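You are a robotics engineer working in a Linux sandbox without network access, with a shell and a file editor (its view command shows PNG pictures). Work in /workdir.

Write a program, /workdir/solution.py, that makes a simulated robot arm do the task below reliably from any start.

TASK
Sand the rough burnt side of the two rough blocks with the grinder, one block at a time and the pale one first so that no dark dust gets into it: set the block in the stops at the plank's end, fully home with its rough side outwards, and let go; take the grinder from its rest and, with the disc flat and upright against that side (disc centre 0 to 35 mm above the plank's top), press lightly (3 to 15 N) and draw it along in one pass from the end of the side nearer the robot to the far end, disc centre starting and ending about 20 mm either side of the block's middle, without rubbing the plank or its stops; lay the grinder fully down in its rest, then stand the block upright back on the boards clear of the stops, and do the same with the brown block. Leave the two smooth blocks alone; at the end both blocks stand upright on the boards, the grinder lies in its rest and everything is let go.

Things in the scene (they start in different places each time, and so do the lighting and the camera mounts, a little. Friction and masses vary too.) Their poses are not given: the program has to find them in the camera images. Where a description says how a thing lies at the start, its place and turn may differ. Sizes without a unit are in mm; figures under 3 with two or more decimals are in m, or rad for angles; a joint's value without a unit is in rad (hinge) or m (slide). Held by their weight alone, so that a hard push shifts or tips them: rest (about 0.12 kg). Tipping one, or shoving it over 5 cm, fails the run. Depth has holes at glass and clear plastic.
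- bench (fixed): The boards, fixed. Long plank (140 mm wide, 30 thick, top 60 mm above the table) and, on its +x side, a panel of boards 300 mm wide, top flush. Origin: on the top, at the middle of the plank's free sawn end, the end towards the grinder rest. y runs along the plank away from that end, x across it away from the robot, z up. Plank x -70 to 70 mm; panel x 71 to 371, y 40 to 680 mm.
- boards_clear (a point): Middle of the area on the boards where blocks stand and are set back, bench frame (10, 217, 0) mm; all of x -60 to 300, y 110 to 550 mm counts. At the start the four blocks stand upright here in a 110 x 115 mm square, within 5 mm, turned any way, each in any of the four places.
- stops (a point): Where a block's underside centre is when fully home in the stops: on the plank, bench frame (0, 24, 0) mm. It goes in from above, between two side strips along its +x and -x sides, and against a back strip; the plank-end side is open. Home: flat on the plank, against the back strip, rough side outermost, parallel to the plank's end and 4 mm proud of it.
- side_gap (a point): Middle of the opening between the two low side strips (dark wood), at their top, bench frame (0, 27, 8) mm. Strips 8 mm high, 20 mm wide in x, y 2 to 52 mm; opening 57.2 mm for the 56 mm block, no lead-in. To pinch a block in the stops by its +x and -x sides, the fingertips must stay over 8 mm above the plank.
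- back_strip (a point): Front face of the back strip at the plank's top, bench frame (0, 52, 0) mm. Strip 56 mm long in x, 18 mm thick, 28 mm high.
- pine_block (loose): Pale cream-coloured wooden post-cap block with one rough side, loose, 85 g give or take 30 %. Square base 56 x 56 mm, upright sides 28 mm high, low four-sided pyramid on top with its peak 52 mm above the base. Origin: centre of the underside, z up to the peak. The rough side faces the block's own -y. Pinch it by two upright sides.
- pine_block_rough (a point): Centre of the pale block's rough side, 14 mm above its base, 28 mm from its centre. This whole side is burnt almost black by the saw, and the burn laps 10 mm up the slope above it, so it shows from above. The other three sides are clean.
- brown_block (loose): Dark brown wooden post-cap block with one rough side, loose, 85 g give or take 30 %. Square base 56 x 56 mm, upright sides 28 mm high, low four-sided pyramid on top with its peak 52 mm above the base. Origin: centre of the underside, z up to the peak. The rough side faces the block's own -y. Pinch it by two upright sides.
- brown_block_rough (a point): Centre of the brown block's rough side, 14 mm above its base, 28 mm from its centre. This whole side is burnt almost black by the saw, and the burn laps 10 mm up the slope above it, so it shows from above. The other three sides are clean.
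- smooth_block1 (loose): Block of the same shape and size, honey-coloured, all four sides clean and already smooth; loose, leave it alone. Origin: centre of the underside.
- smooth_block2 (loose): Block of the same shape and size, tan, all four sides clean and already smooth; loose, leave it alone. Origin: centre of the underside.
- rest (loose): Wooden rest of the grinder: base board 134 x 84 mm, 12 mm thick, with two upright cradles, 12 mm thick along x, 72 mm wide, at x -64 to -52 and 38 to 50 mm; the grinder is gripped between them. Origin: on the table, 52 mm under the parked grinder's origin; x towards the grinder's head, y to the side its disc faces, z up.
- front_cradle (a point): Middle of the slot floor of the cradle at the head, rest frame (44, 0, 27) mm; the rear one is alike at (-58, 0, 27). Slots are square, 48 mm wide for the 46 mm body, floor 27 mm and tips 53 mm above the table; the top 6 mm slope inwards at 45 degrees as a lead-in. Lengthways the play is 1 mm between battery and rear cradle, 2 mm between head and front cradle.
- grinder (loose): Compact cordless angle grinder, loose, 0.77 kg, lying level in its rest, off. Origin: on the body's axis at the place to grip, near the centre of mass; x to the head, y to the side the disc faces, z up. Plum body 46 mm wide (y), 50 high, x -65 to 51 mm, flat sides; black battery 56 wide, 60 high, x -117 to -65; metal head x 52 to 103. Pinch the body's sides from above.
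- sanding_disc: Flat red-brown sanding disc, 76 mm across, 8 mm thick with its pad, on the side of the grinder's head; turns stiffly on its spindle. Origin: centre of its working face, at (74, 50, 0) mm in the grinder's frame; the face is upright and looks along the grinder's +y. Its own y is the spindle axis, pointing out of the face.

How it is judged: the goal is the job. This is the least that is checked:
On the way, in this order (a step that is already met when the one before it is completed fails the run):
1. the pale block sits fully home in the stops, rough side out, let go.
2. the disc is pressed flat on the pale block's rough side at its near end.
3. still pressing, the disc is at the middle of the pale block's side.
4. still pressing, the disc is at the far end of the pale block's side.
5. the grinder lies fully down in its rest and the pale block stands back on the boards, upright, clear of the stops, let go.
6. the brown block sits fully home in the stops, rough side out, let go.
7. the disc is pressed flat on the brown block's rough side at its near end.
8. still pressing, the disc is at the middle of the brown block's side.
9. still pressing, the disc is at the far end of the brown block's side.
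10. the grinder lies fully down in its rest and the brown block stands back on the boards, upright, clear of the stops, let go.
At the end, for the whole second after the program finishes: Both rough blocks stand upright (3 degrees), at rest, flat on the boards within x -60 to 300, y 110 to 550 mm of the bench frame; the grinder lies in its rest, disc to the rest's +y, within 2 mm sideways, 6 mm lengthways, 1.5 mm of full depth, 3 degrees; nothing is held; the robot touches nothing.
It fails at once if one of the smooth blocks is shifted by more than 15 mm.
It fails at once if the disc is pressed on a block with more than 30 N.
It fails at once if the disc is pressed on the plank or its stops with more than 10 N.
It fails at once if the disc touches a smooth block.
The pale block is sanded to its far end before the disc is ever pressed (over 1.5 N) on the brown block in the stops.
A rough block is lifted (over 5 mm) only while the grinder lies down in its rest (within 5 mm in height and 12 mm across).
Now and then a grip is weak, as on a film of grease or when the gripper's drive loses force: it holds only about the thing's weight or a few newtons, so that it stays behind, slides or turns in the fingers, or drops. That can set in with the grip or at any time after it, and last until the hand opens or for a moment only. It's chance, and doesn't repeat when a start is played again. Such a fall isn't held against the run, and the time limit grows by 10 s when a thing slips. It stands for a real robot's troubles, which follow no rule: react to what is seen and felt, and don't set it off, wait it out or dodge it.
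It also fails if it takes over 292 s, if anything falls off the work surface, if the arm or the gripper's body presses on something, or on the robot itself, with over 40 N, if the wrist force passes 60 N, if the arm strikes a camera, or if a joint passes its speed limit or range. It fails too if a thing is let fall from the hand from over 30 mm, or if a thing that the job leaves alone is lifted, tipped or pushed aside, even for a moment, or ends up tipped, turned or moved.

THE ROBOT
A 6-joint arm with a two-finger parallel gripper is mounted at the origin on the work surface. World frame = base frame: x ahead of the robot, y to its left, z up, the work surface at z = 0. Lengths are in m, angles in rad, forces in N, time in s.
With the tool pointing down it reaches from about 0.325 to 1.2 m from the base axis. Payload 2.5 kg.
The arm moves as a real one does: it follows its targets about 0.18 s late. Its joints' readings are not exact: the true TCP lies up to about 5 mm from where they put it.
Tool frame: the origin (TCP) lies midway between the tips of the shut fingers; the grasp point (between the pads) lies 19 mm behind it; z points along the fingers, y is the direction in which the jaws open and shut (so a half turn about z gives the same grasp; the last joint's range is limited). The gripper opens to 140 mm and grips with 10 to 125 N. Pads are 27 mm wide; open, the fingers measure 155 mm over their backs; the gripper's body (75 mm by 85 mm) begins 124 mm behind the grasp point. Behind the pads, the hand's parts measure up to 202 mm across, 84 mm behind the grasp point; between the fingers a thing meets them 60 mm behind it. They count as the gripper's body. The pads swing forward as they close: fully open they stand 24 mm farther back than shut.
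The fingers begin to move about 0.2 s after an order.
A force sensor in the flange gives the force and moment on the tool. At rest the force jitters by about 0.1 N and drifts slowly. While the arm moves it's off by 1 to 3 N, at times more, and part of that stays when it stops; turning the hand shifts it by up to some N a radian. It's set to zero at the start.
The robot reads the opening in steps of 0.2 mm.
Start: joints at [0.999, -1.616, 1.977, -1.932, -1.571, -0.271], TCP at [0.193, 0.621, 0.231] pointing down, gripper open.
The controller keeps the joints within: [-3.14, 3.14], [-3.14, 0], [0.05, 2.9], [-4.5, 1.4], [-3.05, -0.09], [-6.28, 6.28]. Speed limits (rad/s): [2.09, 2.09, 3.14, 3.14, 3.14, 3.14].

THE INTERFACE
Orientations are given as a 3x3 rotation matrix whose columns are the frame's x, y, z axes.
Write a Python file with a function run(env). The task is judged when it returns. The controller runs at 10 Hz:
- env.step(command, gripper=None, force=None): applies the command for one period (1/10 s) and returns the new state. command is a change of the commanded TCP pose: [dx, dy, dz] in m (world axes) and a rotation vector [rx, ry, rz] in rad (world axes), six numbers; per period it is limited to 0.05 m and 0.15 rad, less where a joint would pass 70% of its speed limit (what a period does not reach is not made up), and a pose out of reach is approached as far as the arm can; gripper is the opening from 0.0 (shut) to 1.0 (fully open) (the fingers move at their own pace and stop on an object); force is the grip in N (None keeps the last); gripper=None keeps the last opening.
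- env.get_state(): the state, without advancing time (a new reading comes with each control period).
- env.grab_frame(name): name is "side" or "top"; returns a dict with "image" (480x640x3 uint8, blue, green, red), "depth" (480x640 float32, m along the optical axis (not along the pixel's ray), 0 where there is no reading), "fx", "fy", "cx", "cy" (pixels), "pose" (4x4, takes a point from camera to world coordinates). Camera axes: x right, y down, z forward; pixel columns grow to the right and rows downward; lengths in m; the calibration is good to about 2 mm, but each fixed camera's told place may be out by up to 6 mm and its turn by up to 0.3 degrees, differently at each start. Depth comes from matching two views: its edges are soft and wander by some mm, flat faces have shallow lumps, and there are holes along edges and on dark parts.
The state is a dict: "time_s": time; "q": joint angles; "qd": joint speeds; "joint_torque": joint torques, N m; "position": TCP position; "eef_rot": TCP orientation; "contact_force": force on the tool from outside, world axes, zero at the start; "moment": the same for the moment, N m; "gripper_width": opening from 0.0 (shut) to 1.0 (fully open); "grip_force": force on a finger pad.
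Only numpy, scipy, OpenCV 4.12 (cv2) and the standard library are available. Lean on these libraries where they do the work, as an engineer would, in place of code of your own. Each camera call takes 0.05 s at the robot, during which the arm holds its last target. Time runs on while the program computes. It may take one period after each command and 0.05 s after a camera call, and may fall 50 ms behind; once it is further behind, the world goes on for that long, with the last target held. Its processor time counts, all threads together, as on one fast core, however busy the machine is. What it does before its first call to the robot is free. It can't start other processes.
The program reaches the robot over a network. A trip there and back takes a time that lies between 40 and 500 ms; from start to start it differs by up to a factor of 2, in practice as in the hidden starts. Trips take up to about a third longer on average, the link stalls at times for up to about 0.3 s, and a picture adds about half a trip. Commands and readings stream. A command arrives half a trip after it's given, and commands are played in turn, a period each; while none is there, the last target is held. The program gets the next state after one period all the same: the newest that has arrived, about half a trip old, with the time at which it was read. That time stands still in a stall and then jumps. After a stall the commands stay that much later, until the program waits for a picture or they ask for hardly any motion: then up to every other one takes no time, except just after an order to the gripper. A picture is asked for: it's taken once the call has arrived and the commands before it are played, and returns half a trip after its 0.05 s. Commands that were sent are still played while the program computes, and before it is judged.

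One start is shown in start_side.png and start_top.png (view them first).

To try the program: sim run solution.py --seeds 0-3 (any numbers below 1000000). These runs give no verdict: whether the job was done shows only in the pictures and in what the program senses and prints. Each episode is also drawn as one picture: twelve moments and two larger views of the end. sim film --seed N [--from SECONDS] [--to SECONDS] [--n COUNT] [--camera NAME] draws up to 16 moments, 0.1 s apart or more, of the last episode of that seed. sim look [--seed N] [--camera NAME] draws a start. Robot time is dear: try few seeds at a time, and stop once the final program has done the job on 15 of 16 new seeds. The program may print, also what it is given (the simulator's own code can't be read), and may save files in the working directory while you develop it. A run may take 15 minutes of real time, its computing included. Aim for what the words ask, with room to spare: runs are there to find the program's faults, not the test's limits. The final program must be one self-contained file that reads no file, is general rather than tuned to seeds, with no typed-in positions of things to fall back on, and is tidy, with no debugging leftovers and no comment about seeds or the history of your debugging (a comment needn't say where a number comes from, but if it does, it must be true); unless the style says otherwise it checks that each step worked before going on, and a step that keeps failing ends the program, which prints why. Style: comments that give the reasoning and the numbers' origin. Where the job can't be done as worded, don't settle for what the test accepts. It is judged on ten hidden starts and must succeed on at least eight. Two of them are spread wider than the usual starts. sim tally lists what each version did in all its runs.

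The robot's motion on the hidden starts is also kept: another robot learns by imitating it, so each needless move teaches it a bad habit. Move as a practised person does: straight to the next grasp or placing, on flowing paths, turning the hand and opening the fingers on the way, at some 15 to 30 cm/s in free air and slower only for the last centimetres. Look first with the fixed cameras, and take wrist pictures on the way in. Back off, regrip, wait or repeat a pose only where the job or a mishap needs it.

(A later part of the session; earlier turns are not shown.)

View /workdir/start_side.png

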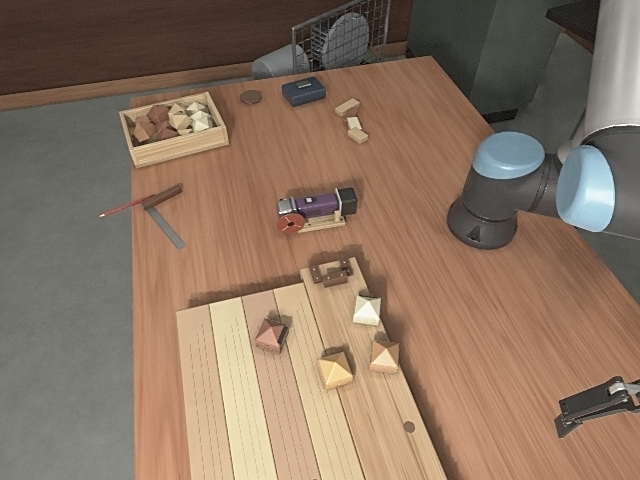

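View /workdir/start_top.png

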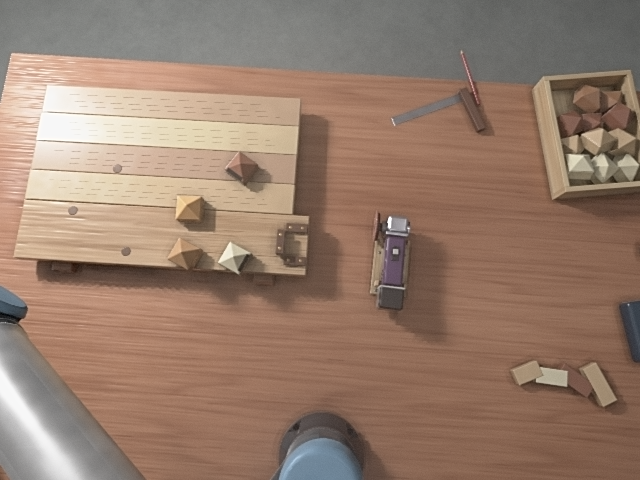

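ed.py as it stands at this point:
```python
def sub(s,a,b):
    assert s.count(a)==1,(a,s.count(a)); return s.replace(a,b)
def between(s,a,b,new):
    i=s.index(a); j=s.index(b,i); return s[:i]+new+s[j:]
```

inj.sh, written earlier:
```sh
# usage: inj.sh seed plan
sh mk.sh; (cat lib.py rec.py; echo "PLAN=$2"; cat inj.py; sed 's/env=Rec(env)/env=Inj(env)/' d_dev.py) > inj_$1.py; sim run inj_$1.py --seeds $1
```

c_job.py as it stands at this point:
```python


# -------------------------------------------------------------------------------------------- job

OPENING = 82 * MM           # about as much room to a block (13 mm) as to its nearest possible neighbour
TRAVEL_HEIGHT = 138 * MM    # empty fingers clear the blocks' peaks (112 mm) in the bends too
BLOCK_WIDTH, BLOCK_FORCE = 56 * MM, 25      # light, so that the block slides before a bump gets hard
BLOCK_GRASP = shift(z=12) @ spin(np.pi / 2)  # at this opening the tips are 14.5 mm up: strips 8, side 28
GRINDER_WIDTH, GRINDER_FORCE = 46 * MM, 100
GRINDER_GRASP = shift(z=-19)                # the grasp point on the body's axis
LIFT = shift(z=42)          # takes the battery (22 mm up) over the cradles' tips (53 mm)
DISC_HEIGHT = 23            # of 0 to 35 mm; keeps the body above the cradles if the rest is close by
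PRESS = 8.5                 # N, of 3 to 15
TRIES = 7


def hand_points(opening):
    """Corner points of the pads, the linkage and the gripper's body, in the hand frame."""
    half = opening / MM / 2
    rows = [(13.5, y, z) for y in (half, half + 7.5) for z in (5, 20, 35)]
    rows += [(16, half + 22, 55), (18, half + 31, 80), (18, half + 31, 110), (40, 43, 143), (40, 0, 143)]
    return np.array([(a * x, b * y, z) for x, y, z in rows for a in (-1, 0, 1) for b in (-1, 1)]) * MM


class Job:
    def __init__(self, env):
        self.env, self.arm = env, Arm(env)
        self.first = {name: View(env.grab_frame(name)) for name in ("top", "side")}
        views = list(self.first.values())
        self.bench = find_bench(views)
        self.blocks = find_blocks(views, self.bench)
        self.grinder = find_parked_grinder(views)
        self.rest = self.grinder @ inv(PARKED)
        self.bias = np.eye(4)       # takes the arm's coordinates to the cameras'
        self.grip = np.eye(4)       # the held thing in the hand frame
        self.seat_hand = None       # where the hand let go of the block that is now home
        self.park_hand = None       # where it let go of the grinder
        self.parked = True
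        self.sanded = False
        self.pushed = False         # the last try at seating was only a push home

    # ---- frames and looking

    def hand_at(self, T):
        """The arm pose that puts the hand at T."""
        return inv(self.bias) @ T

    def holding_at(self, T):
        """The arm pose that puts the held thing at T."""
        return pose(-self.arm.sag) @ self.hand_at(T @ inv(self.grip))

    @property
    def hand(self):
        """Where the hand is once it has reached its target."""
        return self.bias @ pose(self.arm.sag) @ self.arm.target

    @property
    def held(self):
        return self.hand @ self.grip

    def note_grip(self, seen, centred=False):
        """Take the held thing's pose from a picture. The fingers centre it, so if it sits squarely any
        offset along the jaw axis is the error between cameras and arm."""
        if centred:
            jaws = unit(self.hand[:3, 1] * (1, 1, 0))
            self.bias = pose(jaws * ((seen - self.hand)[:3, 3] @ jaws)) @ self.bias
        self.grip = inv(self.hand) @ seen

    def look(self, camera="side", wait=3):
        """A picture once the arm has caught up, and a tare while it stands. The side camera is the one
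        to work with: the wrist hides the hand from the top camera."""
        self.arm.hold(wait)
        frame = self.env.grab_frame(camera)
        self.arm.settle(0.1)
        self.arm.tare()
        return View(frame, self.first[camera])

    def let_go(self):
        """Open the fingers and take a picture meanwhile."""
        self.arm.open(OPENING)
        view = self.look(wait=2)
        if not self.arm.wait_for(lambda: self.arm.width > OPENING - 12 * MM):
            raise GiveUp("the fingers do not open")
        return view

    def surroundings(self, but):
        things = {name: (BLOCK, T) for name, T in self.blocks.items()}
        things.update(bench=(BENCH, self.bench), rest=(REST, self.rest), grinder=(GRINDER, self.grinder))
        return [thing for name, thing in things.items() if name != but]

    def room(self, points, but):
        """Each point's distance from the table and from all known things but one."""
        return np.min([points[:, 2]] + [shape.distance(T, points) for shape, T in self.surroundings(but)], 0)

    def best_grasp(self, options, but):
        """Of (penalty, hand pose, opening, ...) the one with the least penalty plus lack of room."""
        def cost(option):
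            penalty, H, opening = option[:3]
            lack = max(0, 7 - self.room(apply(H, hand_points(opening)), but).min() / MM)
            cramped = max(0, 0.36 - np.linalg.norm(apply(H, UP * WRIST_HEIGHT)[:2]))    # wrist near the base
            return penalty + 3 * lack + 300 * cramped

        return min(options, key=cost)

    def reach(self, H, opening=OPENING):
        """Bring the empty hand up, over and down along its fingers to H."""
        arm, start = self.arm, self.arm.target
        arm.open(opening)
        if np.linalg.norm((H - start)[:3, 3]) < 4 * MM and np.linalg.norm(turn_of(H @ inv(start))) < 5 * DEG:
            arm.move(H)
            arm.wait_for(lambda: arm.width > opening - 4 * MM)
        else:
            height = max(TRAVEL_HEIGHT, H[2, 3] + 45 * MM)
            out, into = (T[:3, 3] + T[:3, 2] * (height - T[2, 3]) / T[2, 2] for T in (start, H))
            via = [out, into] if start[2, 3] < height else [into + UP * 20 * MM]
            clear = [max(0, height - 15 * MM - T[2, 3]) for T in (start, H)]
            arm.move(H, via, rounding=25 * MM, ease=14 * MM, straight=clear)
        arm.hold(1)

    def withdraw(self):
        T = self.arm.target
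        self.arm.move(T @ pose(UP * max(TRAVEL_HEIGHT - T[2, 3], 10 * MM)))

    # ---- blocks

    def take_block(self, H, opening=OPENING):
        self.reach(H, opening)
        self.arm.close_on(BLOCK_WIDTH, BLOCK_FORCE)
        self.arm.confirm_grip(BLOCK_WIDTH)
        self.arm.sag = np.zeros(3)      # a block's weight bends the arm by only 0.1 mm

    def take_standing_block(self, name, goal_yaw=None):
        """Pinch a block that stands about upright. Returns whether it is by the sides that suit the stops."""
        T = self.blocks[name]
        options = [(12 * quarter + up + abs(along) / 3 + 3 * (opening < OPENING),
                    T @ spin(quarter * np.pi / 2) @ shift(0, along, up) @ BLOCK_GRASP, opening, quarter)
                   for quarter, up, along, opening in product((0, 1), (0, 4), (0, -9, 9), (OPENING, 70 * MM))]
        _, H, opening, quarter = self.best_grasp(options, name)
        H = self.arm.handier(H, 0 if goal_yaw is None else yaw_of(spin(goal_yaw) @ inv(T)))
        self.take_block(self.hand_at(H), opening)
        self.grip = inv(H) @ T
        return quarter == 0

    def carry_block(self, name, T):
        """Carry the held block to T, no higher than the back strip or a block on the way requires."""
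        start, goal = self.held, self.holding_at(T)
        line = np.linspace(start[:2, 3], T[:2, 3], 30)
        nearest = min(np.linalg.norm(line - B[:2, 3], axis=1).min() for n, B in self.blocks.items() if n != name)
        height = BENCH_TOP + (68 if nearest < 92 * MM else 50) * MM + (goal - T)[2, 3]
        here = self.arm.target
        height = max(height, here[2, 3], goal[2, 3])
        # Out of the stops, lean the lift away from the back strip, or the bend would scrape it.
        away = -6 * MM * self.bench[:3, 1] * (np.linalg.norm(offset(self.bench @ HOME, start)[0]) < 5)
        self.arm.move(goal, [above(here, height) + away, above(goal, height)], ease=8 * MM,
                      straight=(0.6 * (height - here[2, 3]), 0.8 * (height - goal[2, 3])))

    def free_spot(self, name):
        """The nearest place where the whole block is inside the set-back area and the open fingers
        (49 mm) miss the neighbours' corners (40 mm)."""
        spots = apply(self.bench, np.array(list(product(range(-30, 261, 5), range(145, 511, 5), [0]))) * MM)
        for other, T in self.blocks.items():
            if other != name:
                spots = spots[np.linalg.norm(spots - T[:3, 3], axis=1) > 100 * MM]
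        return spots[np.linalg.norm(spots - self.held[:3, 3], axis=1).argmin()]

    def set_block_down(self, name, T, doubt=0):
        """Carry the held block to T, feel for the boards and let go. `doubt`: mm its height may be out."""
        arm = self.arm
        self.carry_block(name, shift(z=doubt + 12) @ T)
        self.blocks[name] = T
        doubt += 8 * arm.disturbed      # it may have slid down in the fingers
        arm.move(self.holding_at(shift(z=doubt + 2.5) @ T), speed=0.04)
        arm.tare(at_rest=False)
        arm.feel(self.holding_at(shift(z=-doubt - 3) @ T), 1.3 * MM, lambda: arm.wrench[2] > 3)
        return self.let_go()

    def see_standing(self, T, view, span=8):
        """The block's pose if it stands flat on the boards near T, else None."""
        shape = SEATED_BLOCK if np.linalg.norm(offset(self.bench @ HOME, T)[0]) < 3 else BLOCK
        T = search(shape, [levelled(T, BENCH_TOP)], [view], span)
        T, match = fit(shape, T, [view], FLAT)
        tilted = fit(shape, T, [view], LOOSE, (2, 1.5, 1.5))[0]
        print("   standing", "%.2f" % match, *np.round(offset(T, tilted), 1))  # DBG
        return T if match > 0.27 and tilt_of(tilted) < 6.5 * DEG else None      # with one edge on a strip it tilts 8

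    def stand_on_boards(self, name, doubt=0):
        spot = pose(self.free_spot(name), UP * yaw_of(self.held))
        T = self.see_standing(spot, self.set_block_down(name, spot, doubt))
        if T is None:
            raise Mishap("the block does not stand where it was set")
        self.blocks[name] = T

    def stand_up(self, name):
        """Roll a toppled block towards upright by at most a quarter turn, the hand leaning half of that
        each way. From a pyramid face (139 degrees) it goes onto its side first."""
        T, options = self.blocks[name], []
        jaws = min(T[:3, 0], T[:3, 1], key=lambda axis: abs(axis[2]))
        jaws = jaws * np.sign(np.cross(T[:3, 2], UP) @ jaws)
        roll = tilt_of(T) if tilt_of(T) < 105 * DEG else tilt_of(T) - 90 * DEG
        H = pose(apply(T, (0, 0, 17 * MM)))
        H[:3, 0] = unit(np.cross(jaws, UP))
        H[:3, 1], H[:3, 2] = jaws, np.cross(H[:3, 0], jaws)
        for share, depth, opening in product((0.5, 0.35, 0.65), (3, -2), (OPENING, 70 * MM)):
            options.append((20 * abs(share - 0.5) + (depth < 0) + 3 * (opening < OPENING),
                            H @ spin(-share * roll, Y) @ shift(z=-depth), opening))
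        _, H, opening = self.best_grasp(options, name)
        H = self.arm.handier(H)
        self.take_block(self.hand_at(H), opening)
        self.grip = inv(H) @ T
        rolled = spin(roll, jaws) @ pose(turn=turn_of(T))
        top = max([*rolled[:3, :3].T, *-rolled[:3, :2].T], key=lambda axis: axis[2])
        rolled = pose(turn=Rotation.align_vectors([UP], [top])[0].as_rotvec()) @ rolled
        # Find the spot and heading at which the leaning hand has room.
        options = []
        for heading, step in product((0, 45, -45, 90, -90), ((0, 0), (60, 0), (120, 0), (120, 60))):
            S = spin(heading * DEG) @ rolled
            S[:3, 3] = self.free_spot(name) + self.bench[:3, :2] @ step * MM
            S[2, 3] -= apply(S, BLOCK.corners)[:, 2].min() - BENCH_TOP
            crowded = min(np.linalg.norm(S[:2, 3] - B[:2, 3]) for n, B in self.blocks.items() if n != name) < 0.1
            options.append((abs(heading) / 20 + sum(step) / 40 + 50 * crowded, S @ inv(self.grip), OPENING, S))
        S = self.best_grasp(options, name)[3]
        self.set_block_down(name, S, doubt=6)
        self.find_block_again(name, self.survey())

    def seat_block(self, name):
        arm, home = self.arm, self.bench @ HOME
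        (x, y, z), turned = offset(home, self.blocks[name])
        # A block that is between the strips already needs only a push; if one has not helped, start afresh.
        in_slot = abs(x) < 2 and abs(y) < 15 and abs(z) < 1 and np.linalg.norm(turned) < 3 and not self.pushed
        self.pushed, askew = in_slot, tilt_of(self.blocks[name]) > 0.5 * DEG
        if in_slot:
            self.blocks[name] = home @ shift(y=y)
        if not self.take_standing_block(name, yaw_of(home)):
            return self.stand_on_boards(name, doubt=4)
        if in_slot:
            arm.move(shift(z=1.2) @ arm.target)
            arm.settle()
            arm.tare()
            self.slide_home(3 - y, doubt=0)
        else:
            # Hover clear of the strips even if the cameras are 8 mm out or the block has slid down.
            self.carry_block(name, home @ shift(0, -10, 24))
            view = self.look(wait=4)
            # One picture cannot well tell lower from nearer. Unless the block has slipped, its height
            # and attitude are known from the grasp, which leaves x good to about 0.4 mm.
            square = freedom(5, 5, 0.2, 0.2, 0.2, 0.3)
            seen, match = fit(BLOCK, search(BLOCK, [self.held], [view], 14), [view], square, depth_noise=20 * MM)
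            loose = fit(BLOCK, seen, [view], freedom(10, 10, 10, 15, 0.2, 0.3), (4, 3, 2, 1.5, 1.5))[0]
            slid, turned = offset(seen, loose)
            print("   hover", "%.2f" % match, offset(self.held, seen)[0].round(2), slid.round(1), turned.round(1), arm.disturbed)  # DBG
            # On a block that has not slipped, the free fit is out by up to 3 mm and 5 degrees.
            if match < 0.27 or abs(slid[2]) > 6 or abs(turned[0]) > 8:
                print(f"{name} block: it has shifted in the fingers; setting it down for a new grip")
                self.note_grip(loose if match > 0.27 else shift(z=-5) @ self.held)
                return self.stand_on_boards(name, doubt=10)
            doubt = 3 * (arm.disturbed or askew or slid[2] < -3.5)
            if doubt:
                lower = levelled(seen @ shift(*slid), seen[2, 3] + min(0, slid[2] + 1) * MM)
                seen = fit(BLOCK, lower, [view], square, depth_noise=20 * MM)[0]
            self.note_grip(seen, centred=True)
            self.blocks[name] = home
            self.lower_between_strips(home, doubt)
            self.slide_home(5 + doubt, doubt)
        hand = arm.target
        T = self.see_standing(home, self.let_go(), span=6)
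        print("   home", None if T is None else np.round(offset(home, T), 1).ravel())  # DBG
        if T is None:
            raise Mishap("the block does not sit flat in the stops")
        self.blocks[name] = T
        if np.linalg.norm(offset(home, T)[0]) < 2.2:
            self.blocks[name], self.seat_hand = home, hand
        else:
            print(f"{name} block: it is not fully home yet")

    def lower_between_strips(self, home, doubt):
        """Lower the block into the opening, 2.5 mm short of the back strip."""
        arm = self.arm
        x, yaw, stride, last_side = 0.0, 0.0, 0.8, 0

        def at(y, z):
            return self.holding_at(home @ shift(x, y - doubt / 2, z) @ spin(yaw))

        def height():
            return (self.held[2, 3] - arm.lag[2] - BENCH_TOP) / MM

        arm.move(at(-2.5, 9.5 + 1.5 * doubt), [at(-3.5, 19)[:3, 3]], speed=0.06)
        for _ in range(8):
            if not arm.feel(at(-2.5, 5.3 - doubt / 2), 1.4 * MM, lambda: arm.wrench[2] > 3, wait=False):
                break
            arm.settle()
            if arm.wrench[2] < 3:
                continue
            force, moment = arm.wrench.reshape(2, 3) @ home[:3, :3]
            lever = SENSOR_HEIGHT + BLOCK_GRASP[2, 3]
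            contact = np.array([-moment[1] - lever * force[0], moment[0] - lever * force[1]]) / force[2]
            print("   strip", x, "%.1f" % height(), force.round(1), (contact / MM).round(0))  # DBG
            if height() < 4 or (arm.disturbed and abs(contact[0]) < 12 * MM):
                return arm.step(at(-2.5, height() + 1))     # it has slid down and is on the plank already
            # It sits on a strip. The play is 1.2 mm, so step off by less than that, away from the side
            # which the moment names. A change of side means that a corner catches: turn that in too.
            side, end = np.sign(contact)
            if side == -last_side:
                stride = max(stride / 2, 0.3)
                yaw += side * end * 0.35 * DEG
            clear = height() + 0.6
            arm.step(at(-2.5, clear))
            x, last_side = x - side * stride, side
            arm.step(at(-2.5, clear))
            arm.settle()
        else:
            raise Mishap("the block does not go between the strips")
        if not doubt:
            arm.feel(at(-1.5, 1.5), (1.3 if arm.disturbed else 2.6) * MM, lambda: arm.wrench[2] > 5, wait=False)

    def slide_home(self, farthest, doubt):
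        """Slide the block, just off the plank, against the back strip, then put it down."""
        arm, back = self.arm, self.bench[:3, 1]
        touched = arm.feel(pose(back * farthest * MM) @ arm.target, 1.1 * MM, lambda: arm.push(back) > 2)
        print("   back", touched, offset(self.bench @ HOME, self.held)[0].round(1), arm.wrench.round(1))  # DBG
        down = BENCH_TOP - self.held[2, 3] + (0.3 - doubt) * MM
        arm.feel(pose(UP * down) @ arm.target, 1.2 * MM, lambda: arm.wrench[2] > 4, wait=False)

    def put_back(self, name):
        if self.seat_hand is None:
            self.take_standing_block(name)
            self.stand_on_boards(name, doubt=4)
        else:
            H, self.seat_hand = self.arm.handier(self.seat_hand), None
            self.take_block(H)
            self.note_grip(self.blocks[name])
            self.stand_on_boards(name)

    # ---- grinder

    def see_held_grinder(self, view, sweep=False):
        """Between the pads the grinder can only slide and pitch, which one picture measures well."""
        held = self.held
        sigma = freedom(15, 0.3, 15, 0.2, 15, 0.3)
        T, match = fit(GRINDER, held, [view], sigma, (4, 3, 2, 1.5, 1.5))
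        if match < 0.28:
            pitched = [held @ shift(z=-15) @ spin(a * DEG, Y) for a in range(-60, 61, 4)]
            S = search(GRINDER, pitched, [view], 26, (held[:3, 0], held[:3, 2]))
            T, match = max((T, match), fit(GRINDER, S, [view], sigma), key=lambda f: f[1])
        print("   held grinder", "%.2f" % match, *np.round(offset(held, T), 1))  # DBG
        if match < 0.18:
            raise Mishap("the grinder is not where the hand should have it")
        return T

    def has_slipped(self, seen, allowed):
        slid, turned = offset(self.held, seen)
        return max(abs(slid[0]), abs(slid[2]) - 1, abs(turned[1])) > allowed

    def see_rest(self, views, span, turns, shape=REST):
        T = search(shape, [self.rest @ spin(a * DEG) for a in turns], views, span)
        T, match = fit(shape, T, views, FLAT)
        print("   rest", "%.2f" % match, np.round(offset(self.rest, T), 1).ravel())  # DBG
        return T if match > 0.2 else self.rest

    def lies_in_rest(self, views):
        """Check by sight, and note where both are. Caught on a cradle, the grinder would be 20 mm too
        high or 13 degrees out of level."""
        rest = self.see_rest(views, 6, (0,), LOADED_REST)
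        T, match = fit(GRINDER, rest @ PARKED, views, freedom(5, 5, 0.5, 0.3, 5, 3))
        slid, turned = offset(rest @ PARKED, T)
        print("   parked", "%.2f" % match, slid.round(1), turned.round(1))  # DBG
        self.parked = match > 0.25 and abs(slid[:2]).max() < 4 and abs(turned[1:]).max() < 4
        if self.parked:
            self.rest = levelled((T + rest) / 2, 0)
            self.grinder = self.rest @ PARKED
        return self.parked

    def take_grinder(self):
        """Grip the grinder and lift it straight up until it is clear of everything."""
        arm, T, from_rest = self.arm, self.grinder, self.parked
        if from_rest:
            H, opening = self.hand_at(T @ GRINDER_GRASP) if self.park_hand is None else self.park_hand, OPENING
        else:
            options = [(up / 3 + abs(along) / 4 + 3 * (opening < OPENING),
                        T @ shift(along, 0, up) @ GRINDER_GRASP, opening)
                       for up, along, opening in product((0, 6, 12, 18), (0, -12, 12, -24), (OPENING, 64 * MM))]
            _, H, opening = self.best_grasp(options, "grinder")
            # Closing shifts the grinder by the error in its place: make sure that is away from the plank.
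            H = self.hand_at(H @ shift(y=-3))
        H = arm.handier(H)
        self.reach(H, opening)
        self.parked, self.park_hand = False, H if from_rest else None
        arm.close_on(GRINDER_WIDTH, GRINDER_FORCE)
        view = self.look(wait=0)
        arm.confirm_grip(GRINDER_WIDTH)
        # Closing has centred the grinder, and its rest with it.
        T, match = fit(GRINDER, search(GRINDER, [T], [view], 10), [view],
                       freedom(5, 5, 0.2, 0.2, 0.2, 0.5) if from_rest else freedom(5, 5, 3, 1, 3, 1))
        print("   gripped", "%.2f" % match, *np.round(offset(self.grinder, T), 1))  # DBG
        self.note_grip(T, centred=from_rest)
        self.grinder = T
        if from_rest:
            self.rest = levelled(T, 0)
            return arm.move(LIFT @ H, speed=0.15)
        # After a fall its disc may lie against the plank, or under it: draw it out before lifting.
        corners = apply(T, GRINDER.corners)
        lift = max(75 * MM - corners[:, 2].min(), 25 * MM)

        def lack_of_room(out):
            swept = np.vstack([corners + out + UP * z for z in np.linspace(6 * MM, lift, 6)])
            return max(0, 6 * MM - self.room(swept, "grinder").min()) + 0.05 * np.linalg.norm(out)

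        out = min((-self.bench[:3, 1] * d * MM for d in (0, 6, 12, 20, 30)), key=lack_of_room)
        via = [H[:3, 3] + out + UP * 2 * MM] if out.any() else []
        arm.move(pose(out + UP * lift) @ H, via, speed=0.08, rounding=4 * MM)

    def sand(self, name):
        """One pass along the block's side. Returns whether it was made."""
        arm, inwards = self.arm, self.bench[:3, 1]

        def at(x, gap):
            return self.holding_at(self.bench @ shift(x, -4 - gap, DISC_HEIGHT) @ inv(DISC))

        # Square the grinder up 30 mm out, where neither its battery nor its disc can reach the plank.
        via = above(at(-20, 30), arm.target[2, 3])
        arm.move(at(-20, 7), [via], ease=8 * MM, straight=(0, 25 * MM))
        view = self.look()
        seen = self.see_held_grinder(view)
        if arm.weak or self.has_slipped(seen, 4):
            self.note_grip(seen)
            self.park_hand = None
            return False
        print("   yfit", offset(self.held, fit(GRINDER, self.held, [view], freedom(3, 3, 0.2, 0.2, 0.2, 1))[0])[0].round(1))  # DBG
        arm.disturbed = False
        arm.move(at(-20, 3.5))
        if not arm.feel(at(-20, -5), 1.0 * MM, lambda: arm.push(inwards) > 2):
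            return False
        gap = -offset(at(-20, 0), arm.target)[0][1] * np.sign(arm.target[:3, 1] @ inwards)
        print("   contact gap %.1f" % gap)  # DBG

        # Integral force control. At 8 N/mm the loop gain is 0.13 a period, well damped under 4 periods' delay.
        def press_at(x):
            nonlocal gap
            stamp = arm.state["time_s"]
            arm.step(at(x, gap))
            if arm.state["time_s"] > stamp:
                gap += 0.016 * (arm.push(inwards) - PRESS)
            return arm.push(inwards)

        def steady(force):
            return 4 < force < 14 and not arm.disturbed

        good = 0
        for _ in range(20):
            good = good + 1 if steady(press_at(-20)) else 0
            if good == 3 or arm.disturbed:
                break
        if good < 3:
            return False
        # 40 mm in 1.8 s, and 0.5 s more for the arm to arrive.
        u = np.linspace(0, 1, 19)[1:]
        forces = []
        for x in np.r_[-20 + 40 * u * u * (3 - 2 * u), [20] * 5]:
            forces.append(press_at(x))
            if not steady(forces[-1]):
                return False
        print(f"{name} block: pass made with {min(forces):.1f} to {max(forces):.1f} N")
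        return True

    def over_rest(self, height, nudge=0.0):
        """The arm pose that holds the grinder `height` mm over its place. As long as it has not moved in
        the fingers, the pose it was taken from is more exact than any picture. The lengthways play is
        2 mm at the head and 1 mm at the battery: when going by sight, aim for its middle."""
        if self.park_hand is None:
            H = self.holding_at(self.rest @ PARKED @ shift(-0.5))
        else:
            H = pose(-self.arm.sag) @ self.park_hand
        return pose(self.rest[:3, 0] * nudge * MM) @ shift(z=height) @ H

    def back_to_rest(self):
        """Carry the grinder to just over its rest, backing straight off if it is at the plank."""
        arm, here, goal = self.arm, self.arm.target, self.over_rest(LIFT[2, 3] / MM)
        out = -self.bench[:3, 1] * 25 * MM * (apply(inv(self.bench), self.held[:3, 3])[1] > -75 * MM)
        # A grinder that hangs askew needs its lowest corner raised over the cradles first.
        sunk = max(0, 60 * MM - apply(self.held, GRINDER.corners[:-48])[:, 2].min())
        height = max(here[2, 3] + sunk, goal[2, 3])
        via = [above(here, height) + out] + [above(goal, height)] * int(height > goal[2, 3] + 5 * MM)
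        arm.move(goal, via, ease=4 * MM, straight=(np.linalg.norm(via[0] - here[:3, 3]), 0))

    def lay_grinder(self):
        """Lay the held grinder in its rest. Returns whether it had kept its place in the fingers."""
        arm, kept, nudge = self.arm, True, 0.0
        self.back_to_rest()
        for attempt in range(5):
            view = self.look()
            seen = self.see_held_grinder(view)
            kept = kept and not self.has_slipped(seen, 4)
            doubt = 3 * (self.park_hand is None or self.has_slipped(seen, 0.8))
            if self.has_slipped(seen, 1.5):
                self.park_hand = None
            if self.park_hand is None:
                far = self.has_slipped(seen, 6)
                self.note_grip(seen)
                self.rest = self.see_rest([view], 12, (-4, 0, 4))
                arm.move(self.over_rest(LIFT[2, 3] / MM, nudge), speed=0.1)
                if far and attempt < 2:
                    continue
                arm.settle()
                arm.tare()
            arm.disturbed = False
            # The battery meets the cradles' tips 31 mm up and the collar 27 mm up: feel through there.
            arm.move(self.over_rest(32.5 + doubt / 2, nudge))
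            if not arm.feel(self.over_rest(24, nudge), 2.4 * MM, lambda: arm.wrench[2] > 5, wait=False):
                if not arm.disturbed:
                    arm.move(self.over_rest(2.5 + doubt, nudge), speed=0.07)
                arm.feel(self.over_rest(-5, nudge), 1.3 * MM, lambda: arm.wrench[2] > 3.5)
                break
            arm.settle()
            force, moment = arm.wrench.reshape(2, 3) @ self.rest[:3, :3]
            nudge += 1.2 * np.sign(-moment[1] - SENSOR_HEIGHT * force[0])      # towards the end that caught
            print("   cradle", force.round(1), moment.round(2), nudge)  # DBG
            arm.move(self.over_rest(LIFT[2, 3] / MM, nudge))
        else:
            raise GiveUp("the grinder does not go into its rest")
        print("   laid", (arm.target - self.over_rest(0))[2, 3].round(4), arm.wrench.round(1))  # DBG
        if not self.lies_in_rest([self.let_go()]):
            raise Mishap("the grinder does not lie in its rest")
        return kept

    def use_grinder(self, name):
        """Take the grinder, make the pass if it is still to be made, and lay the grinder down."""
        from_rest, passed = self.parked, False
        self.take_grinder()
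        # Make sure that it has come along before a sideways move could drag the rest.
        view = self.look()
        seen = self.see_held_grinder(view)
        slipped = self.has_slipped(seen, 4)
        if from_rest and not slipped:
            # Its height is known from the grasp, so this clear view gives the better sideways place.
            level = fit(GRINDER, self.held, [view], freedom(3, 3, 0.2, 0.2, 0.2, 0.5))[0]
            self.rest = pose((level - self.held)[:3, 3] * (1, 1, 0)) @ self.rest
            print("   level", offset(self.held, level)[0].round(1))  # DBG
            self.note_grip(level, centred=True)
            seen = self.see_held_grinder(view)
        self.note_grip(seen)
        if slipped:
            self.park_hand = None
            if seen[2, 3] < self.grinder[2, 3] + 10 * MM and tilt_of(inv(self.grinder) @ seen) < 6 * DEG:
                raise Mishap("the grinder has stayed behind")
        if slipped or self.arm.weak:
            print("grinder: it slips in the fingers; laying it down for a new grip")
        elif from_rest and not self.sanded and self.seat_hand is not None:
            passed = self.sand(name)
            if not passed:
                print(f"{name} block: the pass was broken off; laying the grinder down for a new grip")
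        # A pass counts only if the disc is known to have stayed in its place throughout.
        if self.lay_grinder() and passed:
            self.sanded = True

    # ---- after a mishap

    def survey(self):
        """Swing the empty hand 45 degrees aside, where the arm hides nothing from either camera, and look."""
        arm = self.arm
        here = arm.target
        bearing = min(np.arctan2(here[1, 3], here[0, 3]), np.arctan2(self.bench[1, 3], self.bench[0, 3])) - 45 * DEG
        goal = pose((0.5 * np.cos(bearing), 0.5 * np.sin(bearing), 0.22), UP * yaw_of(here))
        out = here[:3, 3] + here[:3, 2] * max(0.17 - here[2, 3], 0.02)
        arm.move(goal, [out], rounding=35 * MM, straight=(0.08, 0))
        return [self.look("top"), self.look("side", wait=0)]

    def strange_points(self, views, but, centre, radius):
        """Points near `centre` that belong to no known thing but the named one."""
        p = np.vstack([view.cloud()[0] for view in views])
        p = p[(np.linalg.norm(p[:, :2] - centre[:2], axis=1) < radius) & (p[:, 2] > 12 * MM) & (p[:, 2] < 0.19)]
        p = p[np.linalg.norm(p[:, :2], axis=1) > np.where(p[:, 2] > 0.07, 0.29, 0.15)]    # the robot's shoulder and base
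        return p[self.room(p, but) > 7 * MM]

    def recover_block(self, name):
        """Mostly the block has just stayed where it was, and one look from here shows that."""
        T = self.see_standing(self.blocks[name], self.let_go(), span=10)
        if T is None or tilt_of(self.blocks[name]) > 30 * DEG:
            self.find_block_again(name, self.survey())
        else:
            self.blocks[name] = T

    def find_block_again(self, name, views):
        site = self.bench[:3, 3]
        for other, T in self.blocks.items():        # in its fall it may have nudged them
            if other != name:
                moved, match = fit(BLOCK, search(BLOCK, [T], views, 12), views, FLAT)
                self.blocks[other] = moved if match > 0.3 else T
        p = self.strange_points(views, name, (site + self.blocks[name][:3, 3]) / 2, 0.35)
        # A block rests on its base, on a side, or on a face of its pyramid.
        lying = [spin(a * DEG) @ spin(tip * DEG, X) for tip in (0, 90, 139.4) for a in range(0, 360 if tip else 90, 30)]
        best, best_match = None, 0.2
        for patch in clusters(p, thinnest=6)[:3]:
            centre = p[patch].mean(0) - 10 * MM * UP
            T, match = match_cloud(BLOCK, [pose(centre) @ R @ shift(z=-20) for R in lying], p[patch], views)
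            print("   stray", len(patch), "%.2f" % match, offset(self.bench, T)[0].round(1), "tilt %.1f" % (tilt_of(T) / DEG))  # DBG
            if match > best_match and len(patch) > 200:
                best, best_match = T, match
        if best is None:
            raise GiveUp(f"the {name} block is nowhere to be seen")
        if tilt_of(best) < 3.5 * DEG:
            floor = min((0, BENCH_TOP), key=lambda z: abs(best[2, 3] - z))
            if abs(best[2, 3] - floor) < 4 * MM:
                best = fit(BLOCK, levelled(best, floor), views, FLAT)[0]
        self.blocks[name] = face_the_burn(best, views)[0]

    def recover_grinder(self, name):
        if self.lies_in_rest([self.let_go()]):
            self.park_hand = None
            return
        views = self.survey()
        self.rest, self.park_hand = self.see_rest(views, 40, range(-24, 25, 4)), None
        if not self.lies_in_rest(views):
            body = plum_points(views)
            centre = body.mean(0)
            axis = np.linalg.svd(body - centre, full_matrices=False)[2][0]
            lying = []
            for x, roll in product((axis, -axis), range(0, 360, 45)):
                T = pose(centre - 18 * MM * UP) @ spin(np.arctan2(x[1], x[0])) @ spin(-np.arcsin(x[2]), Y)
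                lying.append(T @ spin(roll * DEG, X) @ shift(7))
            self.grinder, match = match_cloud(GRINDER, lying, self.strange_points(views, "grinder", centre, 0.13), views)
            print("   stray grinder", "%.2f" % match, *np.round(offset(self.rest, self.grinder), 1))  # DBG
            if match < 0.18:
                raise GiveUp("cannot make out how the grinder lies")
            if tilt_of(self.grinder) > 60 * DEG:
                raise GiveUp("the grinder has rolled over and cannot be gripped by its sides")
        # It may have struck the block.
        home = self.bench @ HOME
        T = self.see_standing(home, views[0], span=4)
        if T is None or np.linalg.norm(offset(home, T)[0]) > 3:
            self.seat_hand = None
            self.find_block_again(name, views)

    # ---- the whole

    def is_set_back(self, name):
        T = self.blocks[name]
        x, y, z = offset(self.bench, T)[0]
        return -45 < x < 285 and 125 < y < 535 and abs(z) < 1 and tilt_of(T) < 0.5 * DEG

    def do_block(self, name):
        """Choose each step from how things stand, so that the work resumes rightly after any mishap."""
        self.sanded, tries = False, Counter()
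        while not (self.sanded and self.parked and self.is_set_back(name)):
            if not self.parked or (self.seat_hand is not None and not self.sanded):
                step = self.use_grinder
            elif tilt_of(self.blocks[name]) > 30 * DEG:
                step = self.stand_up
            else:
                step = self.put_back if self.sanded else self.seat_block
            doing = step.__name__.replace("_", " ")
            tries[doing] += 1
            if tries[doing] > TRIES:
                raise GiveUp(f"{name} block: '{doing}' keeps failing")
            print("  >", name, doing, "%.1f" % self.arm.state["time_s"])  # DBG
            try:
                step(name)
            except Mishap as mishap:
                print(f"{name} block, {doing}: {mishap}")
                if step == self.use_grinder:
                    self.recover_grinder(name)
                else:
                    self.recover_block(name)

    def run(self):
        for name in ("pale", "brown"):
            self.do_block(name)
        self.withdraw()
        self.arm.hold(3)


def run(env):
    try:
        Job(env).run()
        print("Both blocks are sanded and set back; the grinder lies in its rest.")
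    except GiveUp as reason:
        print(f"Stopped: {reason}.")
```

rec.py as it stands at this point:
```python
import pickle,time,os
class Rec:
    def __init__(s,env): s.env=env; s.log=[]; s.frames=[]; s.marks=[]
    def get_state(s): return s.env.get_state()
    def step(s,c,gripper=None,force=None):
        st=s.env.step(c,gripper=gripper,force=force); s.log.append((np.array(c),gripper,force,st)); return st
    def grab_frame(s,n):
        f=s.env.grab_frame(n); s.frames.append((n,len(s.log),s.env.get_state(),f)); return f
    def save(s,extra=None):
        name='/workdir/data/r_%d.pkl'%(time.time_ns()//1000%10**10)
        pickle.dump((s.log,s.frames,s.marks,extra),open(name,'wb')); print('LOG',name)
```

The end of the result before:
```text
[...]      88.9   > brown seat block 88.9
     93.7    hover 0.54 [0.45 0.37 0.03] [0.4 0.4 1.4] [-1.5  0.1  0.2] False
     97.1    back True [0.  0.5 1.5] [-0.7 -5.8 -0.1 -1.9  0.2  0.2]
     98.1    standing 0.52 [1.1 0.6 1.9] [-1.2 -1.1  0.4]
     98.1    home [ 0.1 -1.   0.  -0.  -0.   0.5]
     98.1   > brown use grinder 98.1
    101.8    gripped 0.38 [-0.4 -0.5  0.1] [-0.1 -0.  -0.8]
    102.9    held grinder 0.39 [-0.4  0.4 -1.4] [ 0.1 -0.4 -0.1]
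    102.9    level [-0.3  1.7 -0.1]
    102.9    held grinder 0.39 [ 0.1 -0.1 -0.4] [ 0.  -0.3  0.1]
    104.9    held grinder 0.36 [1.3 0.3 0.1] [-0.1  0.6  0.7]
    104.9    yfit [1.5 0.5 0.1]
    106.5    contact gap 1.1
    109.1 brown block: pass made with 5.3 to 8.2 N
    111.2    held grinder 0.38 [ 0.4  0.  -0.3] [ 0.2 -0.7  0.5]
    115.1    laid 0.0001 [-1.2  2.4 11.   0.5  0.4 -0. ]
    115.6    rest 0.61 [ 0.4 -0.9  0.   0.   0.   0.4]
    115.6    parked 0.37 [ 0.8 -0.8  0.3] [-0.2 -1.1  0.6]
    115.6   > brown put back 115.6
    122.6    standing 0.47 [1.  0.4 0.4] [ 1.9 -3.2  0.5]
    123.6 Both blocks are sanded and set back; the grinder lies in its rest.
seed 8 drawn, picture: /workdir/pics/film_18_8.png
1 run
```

```bash
cd /workdir; python3 - <<'E'
from ed import *
s=open('c_job.py').read()
s=between(s,"        T, match = fit(GRINDER, search(GRINDER, [T], [view], 10)","        print(\"   gripped\"",'''        if from_rest:
            T, match = fit(GRINDER, search(GRINDER, [T], [view], 12), [view], freedom(5, 5, 0.2, 0.2, 0.2, 0.5))
        else:
            T = T @ shift(y=offset(T, self.hand)[0][1])
            T, match = fit(GRINDER, T, [view], freedom(5, 0.3, 5, 0.5, 3, 0.5))
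''')
s=sub(s,"max(0, 6 * MM - self.room(swept","max(0, 8 * MM - self.room(swept")
s=sub(s,"np.linspace(6 * MM, lift, 6)","np.linspace(9 * MM, lift, 8)")
s=sub(s,"doubt = 3 * (self.park_hand is None or self.has_slipped(seen, 0.8))\n            if self.has_slipped(seen, 1.5):\n                self.park_hand = None\n",
"if self.has_slipped(seen, 1.5):\n                self.park_hand = None\n            doubt = 5 if self.park_hand is None else 2.5 * self.has_slipped(seen, 0.9)\n")
s=sub(s,"good = good + 1 if steady(press_at(-20)) else 0","good = good + 1 if abs(press_at(-20) - PRESS) < 3.5 else 0")
s=between(s,"        def steady(force)","        good = 0","")
s=sub(s,"if not steady(forces[-1]):","if arm.disturbed or not 3.5 < forces[-1] < 14.5:")
s=sub(s,"if good < 3:","if good < 3 or arm.disturbed:")
open('c_job.py','w').write(s)
s=open('rec.py').read()
s=sub(s,"s.frames.append((n,len(s.log),s.env.get_state(),f))","s.frames.append((n,len(s.log),s.env.get_state(),dict(f,depth=f['depth'].astype(np.float16))))")
s=sub(s,"(s.log,s.frames,s.marks","(s.log,s.frames[:38],s.marks")
open('rec.py','w').write(s)
E
cat > inj.py <<'E'

class Inj(Rec):
    last=None; done=set()
    def step(s,c,gripper=None,force=None):
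        if gripper is not None: s.last=gripper
        for k,(key,nth,delay,dur) in enumerate(PLAN):
            hits=[i for i,t in s.marks if key in t]
            if len(hits)>=nth:
                d=len(s.log)-hits[nth-1]
                if d==delay: gripper=s.last+20/140; print('INJECT',k)
                if d==delay+dur: gripper=s.last
        if force is not None and force>20: s.marks.append((len(s.log),'GRIP%d'%force))
        return Rec.step(s,c,gripper,force)
E
sh inj.sh 9 "[('GRIP25',1,11,5),('pass made',1,9,6),('pass made',3,12,6)]" > o6.txt; sh inj.sh 10 "[('GRIP25',2,9,5),('GRIP100',2,17,6)]" > o7.txt; grep -v -e level -e yfit o6.txt o7.txt -h
```

```text
seed 9: ran (131.82 s, 1.15 s of it while the program computed)
  peaks (forces smoothed over 0.04 s; joint_speed as a share of its limit): {'wrist_N': 34.42, 'joint_speed': 0.51}
  printed:
      0.8   > pale seat block 0.0
      5.4 INJECT 0
      6.4 pale block, seat block: it has left the fingers
      7.2    standing 0.18 [ 12.    8.3 -30.4] [-6.9  3.8 -1.4]
     11.1    stray 1312 0.49 [ 88.4 252.5   1.5] tilt 2.3
     11.1   > pale seat block 10.7
     18.6    hover 0.48 [ 3.54 -1.73  0.03] [-0.1  0.1 -0.5] [1.4 0.  0.1] False
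     22.1    back True [0.  0.3 1.5] [-0.1 -5.6 -1.7 -2.1  0.   0.1]
     23.1    standing 0.50 [0.1 2.7 0.7] [2.5 0.4 0.7]
     23.1    home [ 0.7 -0.9  0.   0.  -0.   0.4]
     23.1   > pale use grinder 23.1
     26.6    gripped 0.32 [ 1.6  0.1 -0. ] [ 0.3 -0.6  0.8]
     27.8    held grinder 0.39 [-0.4  0.  -0.5] [ 0.1 -0.   0.2]
     27.8    held grinder 0.39 [-0.1 -0.1 -0.2] [0.1 0.  0. ]
     29.3    held grinder 0.41 [-0.1 -0.   0.2] [0.  0.1 0.1]
     32.1    contact gap -1.6
     34.7 pale block: pass made with 5.3 to 9.3 N
     35.6 INJECT 1
     36.1    held grinder 0.39 [-1.1  0.2 -0.8] [ 0.1 -0.   0. ]
     37.6    cradle [ 1.1 -0.8 -3.5] [-0.27 -0.11  0.02] -1.2
     38.6 pale block, use grinder: it has left the fingers
     39.2    rest 0.28 [ 0.  -6.5  0.   0.   0.  -0.5]
     39.2    parked 0.33 [ 0.3  7.7 -0.1] [-0.  -2.   0.3]
     42.7    rest 0.33 [ 0.1  0.2  0.  -0.  -0.  -0.9]
     42.7    rest 0.38 [-0.  -0.1  0.  -0.  -0.  -0.2]
     42.8    parked 0.34 [-0.2  1.1 -0.1] [-0.6 -2.1  0.6]
     42.8    standing 0.58 [ 0.6  1.7 -0.6] [ 3.1 -0.8  0.2]
     42.8   > pale use grinder 42.5
     46.4    gripped 0.33 [ 0.9 -0.4 -0. ] [ 0.3 -0.7  0.5]
     47.6    held grinder 0.40 [-0.1 -0.  -0.2] [ 0.  -0.1  0.5]
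     47.6    held grinder 0.40 [-0.  -0.1 -0.1] [ 0.  -0.1  0.1]
     49.2    held grinder 0.41 [-0.3 -0.1  0.3] [ 0.   0.1 -0.2]
     52.1    contact gap -2.0
     54.7 pale block: pass made with 5.0 to 9.8 N
     56.1    held grinder 0.39 [-0.9 -0.3 -0.1] [ 0.1  0.1 -0.3]
     60.2    laid -0.0 [-2.2  2.  13.1  0.8  0.8 -0. ]
     60.9    rest 0.23 [ 0.1 -4.   0.   0.   0.   2.1]
     60.9    parked 0.36 [ 0.2  3.7 -0.2] [ 0.1 -1.8 -2. ]
     60.9   > pale put back 60.9
     68.7    standing 0.57 [1.3 1.6 1.5] [ 1.1 -1.6  1.1]
     68.7   > brown seat block 68.7
     74.4    hover 0.44 [-0.2  -0.5   0.03] [0.2 0.9 0.6] [1.  0.  0.3] False
     77.6    back True [ 0.  -0.5  1.5] [-0.9 -6.1  0.3 -2.3  0.2  0.2]
     78.7    standing 0.53 [1.7 1.1 1.3] [ 0.1 -1.8  1. ]
     78.7    home [ 0.5 -1.4  0.   0.  -0.  -0.1]
     78.7   > brown use grinder 78.7
     82.1    gripped 0.35 [-0.1  1.3 -0.2] [ 0.2 -0.7 -1. ]
     83.3    held grinder 0.40 [-0.1  0.  -0.6] [ 0.1 -0.1  0.3]
     83.3    held grinder 0.40 [-0.  -0.1 -0.2] [ 0.  -0.1  0. ]
     85.0    held grinder 0.41 [-0.2 -0.2  0.3] [ 0.1  0.2 -0.3]
     87.9    contact gap -1.6
     90.9 brown block: pass made with 5.8 to 10.0 N
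     92.3    held grinder 0.38 [-0.6 -0.   0. ] [-0.  -0.  -0.1]
     92.4 INJECT 2
     93.5    cradle [-0.1  1.2 20. ] [ 0.66  0.06 -0.03] -1.2
     94.5    held grinder 0.34 [ -0.1   0.2 -36.5] [ 0.  -0.8 -0.8]
     94.5    rest 0.22 [ -4.2 -10.1   0.   -0.    0.    2.6]
     95.8    held grinder 0.38 [-0.4 -0.1 -0.6] [ 0.2  0.  -0.3]
     95.8    rest 0.33 [ 2.2  7.5  0.   0.   0.  -3.8]
    102.9    laid -0.0009 [-1.   0.9  5.6  0.1  0.3  0. ]
    103.5    rest 0.30 [-0.7 -2.6  0.  -0.   0.   5. ]
    103.5    parked 0.33 [-0.   2.3  0.4] [ 0.1 -0.3 -4.7]
    103.5 brown block, use grinder: the grinder does not lie in its rest
    104.1    rest 0.33 [-3.5 -4.   0.   0.  -0.  -3.5]
    104.1    parked 0.35 [ 1.3  3.9 -0.3] [ 0.2 -1.8  3.2]
    104.1   > brown use grinder 104.1
    106.6    gripped 0.31 [ 0.5 -0.5 -0.1] [ 0.2 -0.5  1.2]
    107.8    held grinder 0.39 [ 0.3  0.2 -0.3] [ 0.2 -0.3  0.3]
    107.8    held grinder 0.39 [ 0.   0.1 -0.1] [ 0.1 -0.2  0.1]
    109.4    held grinder 0.41 [-0.3 -0.3  0.4] [ 0.1  0.2 -0.1]
    112.4    contact gap -2.2
    115.0 brown block: pass made with 5.1 to 9.7 N
    116.3    held grinder 0.42 [-1.  -0.3 -0. ] [ 0.1  0.1 -0.2]
    121.3    laid 0.0 [-4.6  4.4 16.5  1.5  1.4  0.1]
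    121.9    rest 0.24 [-0.5 -0.8  0.   0.  -0.   2.1]
    121.9    parked 0.33 [0.7 1.4 0.4] [ 0.  -2.  -1.8]
    121.9   > brown put back 121.9
    129.4    standing 0.48 [0.8 1.3 1.2] [ 1.4 -0.7  0.4]
    130.4 Both blocks are sanded and set back; the grinder lies in its rest.
    LOG /workdir/data/r_8697872379.pkl
seed 9 drawn, picture: /workdir/pics/film_19_9.png
1 run
seed 10: ran (141.28 s, 2.14 s of it while the program computed)
  peaks (forces smoothed over 0.04 s; joint_speed as a share of its limit): {'wrist_N': 23.17, 'joint_speed': 0.53}
  printed:
      0.8   > pale seat block 0.0
      8.3    hover 0.48 [-2.28  0.31 -0.03] [-0.3 -0.  -2.3] [ 3.7 -0.  -0.3] False
     12.2    back True [0.  1.1 1.5] [-1.3 -5.  -0.9 -1.7  0.5 -0.1]
     13.1    standing 0.58 [0.3 3.4 1.3] [ 2.9 -0.4 -0.2]
     13.1    home [ 0.4 -0.4  0.   0.  -0.  -0.1]
     13.1   > pale use grinder 13.1
     16.9    gripped 0.34 [ 0.1 -3.6 -0.1] [ 0.1 -0.5  0.3]
     18.1    held grinder 0.35 [-0.8  0.1 -2.1] [ 0.2 -0.4  0.1]
     18.1    held grinder 0.35 [-0.3 -0.2 -1. ] [ 0.1 -0.3 -0.1]
     20.5    held grinder 0.35 [ 0.2  0.1 -0.1] [-0.1  0.4 -0.1]
     22.4    contact gap 0.6
     25.0 pale block: pass made with 6.7 to 8.5 N
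     27.3    held grinder 0.35 [-0.3 -0.3 -0.5] [ 0.1  0.2 -0.2]
     31.3    laid 0.0001 [-0.9  1.3  8.4  0.5  0.2  0. ]
     31.9    rest 0.52 [-1.  -1.1 -0.   0.  -0.  -0.4]
     31.9    parked 0.36 [ 0.9  0.1 -0.8] [ 0.1 -1.5  0.5]
     31.9   > pale put back 31.9
     36.0 INJECT 0
     37.0 pale block, put back: it has left the fingers
     37.7    standing 0.26 [ -7.1 -30.5 -36.2] [-1.5  2.9 -0.5]
     42.0    stray 1084 0.65 [-12.8 -93.7 -19.3] tilt 140.5
     42.0    stray 76 0.22 [-77.  118.  -30.8] tilt 102.9
     42.1    stray 19 0.18 [ -24.9 -304.6  -37.8] tilt 89.0
     42.1   > pale stand up 41.8
     58.4    stray 1136 0.48 [168.8 142.1  26.3] tilt 87.8
     58.5    stray 75 0.22 [-81.7 115.4 -58.9] tilt 74.9
     58.5   > pale stand up 58.0
     75.3    stray 1319 0.49 [174.2 144.1   0.2] tilt 0.9
     75.3   > brown seat block 75.0
     81.4    hover 0.43 [-0.5   1.33 -0.03] [-0.1 -1.6 -1.1] [-1.9  0.1 -0.2] False
     83.6    strip 0.0 7.9 [-0.5  0.5  7.1] [ 58. -27.]
     87.0    back True [-0.8  0.9  1.5] [-1.6 -4.2  0.4 -1.7  0.3  0.1]
     88.1    standing 0.39 [0.2 0.2 1.2] [-1.3 -0.5 -0.3]
     88.1    home [-0.6 -0.7  0.  -0.  -0.  -0.8]
     88.1   > brown use grinder 88.1
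     92.0    gripped 0.34 [ 0.6 -0.6 -0.2] [ 0.1 -0.4  0.2]
     93.1    held grinder 0.36 [-1.  -0.3 -2.5] [ 0.1 -0.6  0. ]
     93.1    held grinder 0.36 [-0.4 -0.5 -1.6] [ 0.1 -0.5 -0.1]
     93.5 INJECT 1
     94.6 brown block, use grinder: it has left the fingers
     95.2    rest 0.06 [ 3.9  1.1  0.   0.  -0.   1.5]
     95.2    parked 0.08 [-4.6 -9.8 -1.1] [-0.1 11.5 -8.7]
     98.9    rest 0.37 [ 1.2  2.7  0.  -0.   0.  -0.5]
     98.9    rest 0.31 [-0.2  0.2  0.  -0.  -0.  -0.1]
     98.9    parked 0.13 [ 0.7 -1.5 -1.9] [-0.2 -2.7  1. ]
     99.3    stray grinder 0.29 [22.7 89.6 32.4] [ 9.4  0.4 -1.7]
     99.3    standing 0.52 [ 1.8  1.4 -3.1] [ 2.6 -1.9  0.3]
     99.3   > brown use grinder 98.7
    102.4    gripped 0.37 [-0.5 -3.6 -1.2] [-0.2  0.2 -0.4]
    104.2    held grinder 0.35 [-1.   0.1 -1.4] [0.  0.5 0.4]
    105.8    held grinder 0.35 [ 0.1 -0.2  2. ] [ 0.2 -0.3  0.1]
    105.8    rest 0.43 [-1.2 -2.7 -0.   0.  -0.  -0.2]
    112.8    laid -0.001 [-3.   1.7  7.5  0.7  0.5  0.1]
    113.3    rest 0.53 [-0.6 -0.7  0.   0.  -0.  -0.1]
    113.3    parked 0.33 [ 0.9 -0.5 -0.6] [-0.2 -0.5  0.3]
    113.3   > brown use grinder 113.3
    116.0    gripped 0.34 [-0.3 -1.  -0.3] [-0.1 -0.5  0.1]
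    117.2    held grinder 0.35 [-1.2 -0.4 -2.4] [ 0.1 -0.6 -0.1]
    117.2    held grinder 0.35 [-0.5 -0.6 -1.3] [ 0.1 -0.3 -0. ]
    119.6    held grinder 0.37 [0.8 0.3 0.6] [-0.1  0.2  0.2]
    121.0    contact gap 1.8
    123.6 brown block: pass made with 6.0 to 8.4 N
    125.9    held grinder 0.36 [ 0.   0.1 -0.2] [-0.1  0.2 -0. ]
    130.0    laid 0.0 [-2.6  3.2 13.7  1.3  0.8 -0. ]
    130.5    rest 0.53 [ 0.6 -0.9  0.   0.  -0.  -0.4]
    130.5    parked 0.34 [-0.5 -0.5 -1.1] [-0.1 -1.4  0.4]
    130.5   > brown put back 130.5
    138.8    standing 0.44 [ 0.  -0.4  0.4] [-2.  -0.1  0.1]
    139.8 Both blocks are sanded and set back; the grinder lies in its rest.
    LOG /workdir/data/r_8815732192.pkl
seed 10 drawn, picture: /workdir/pics/film_20_10.png
1 run
```

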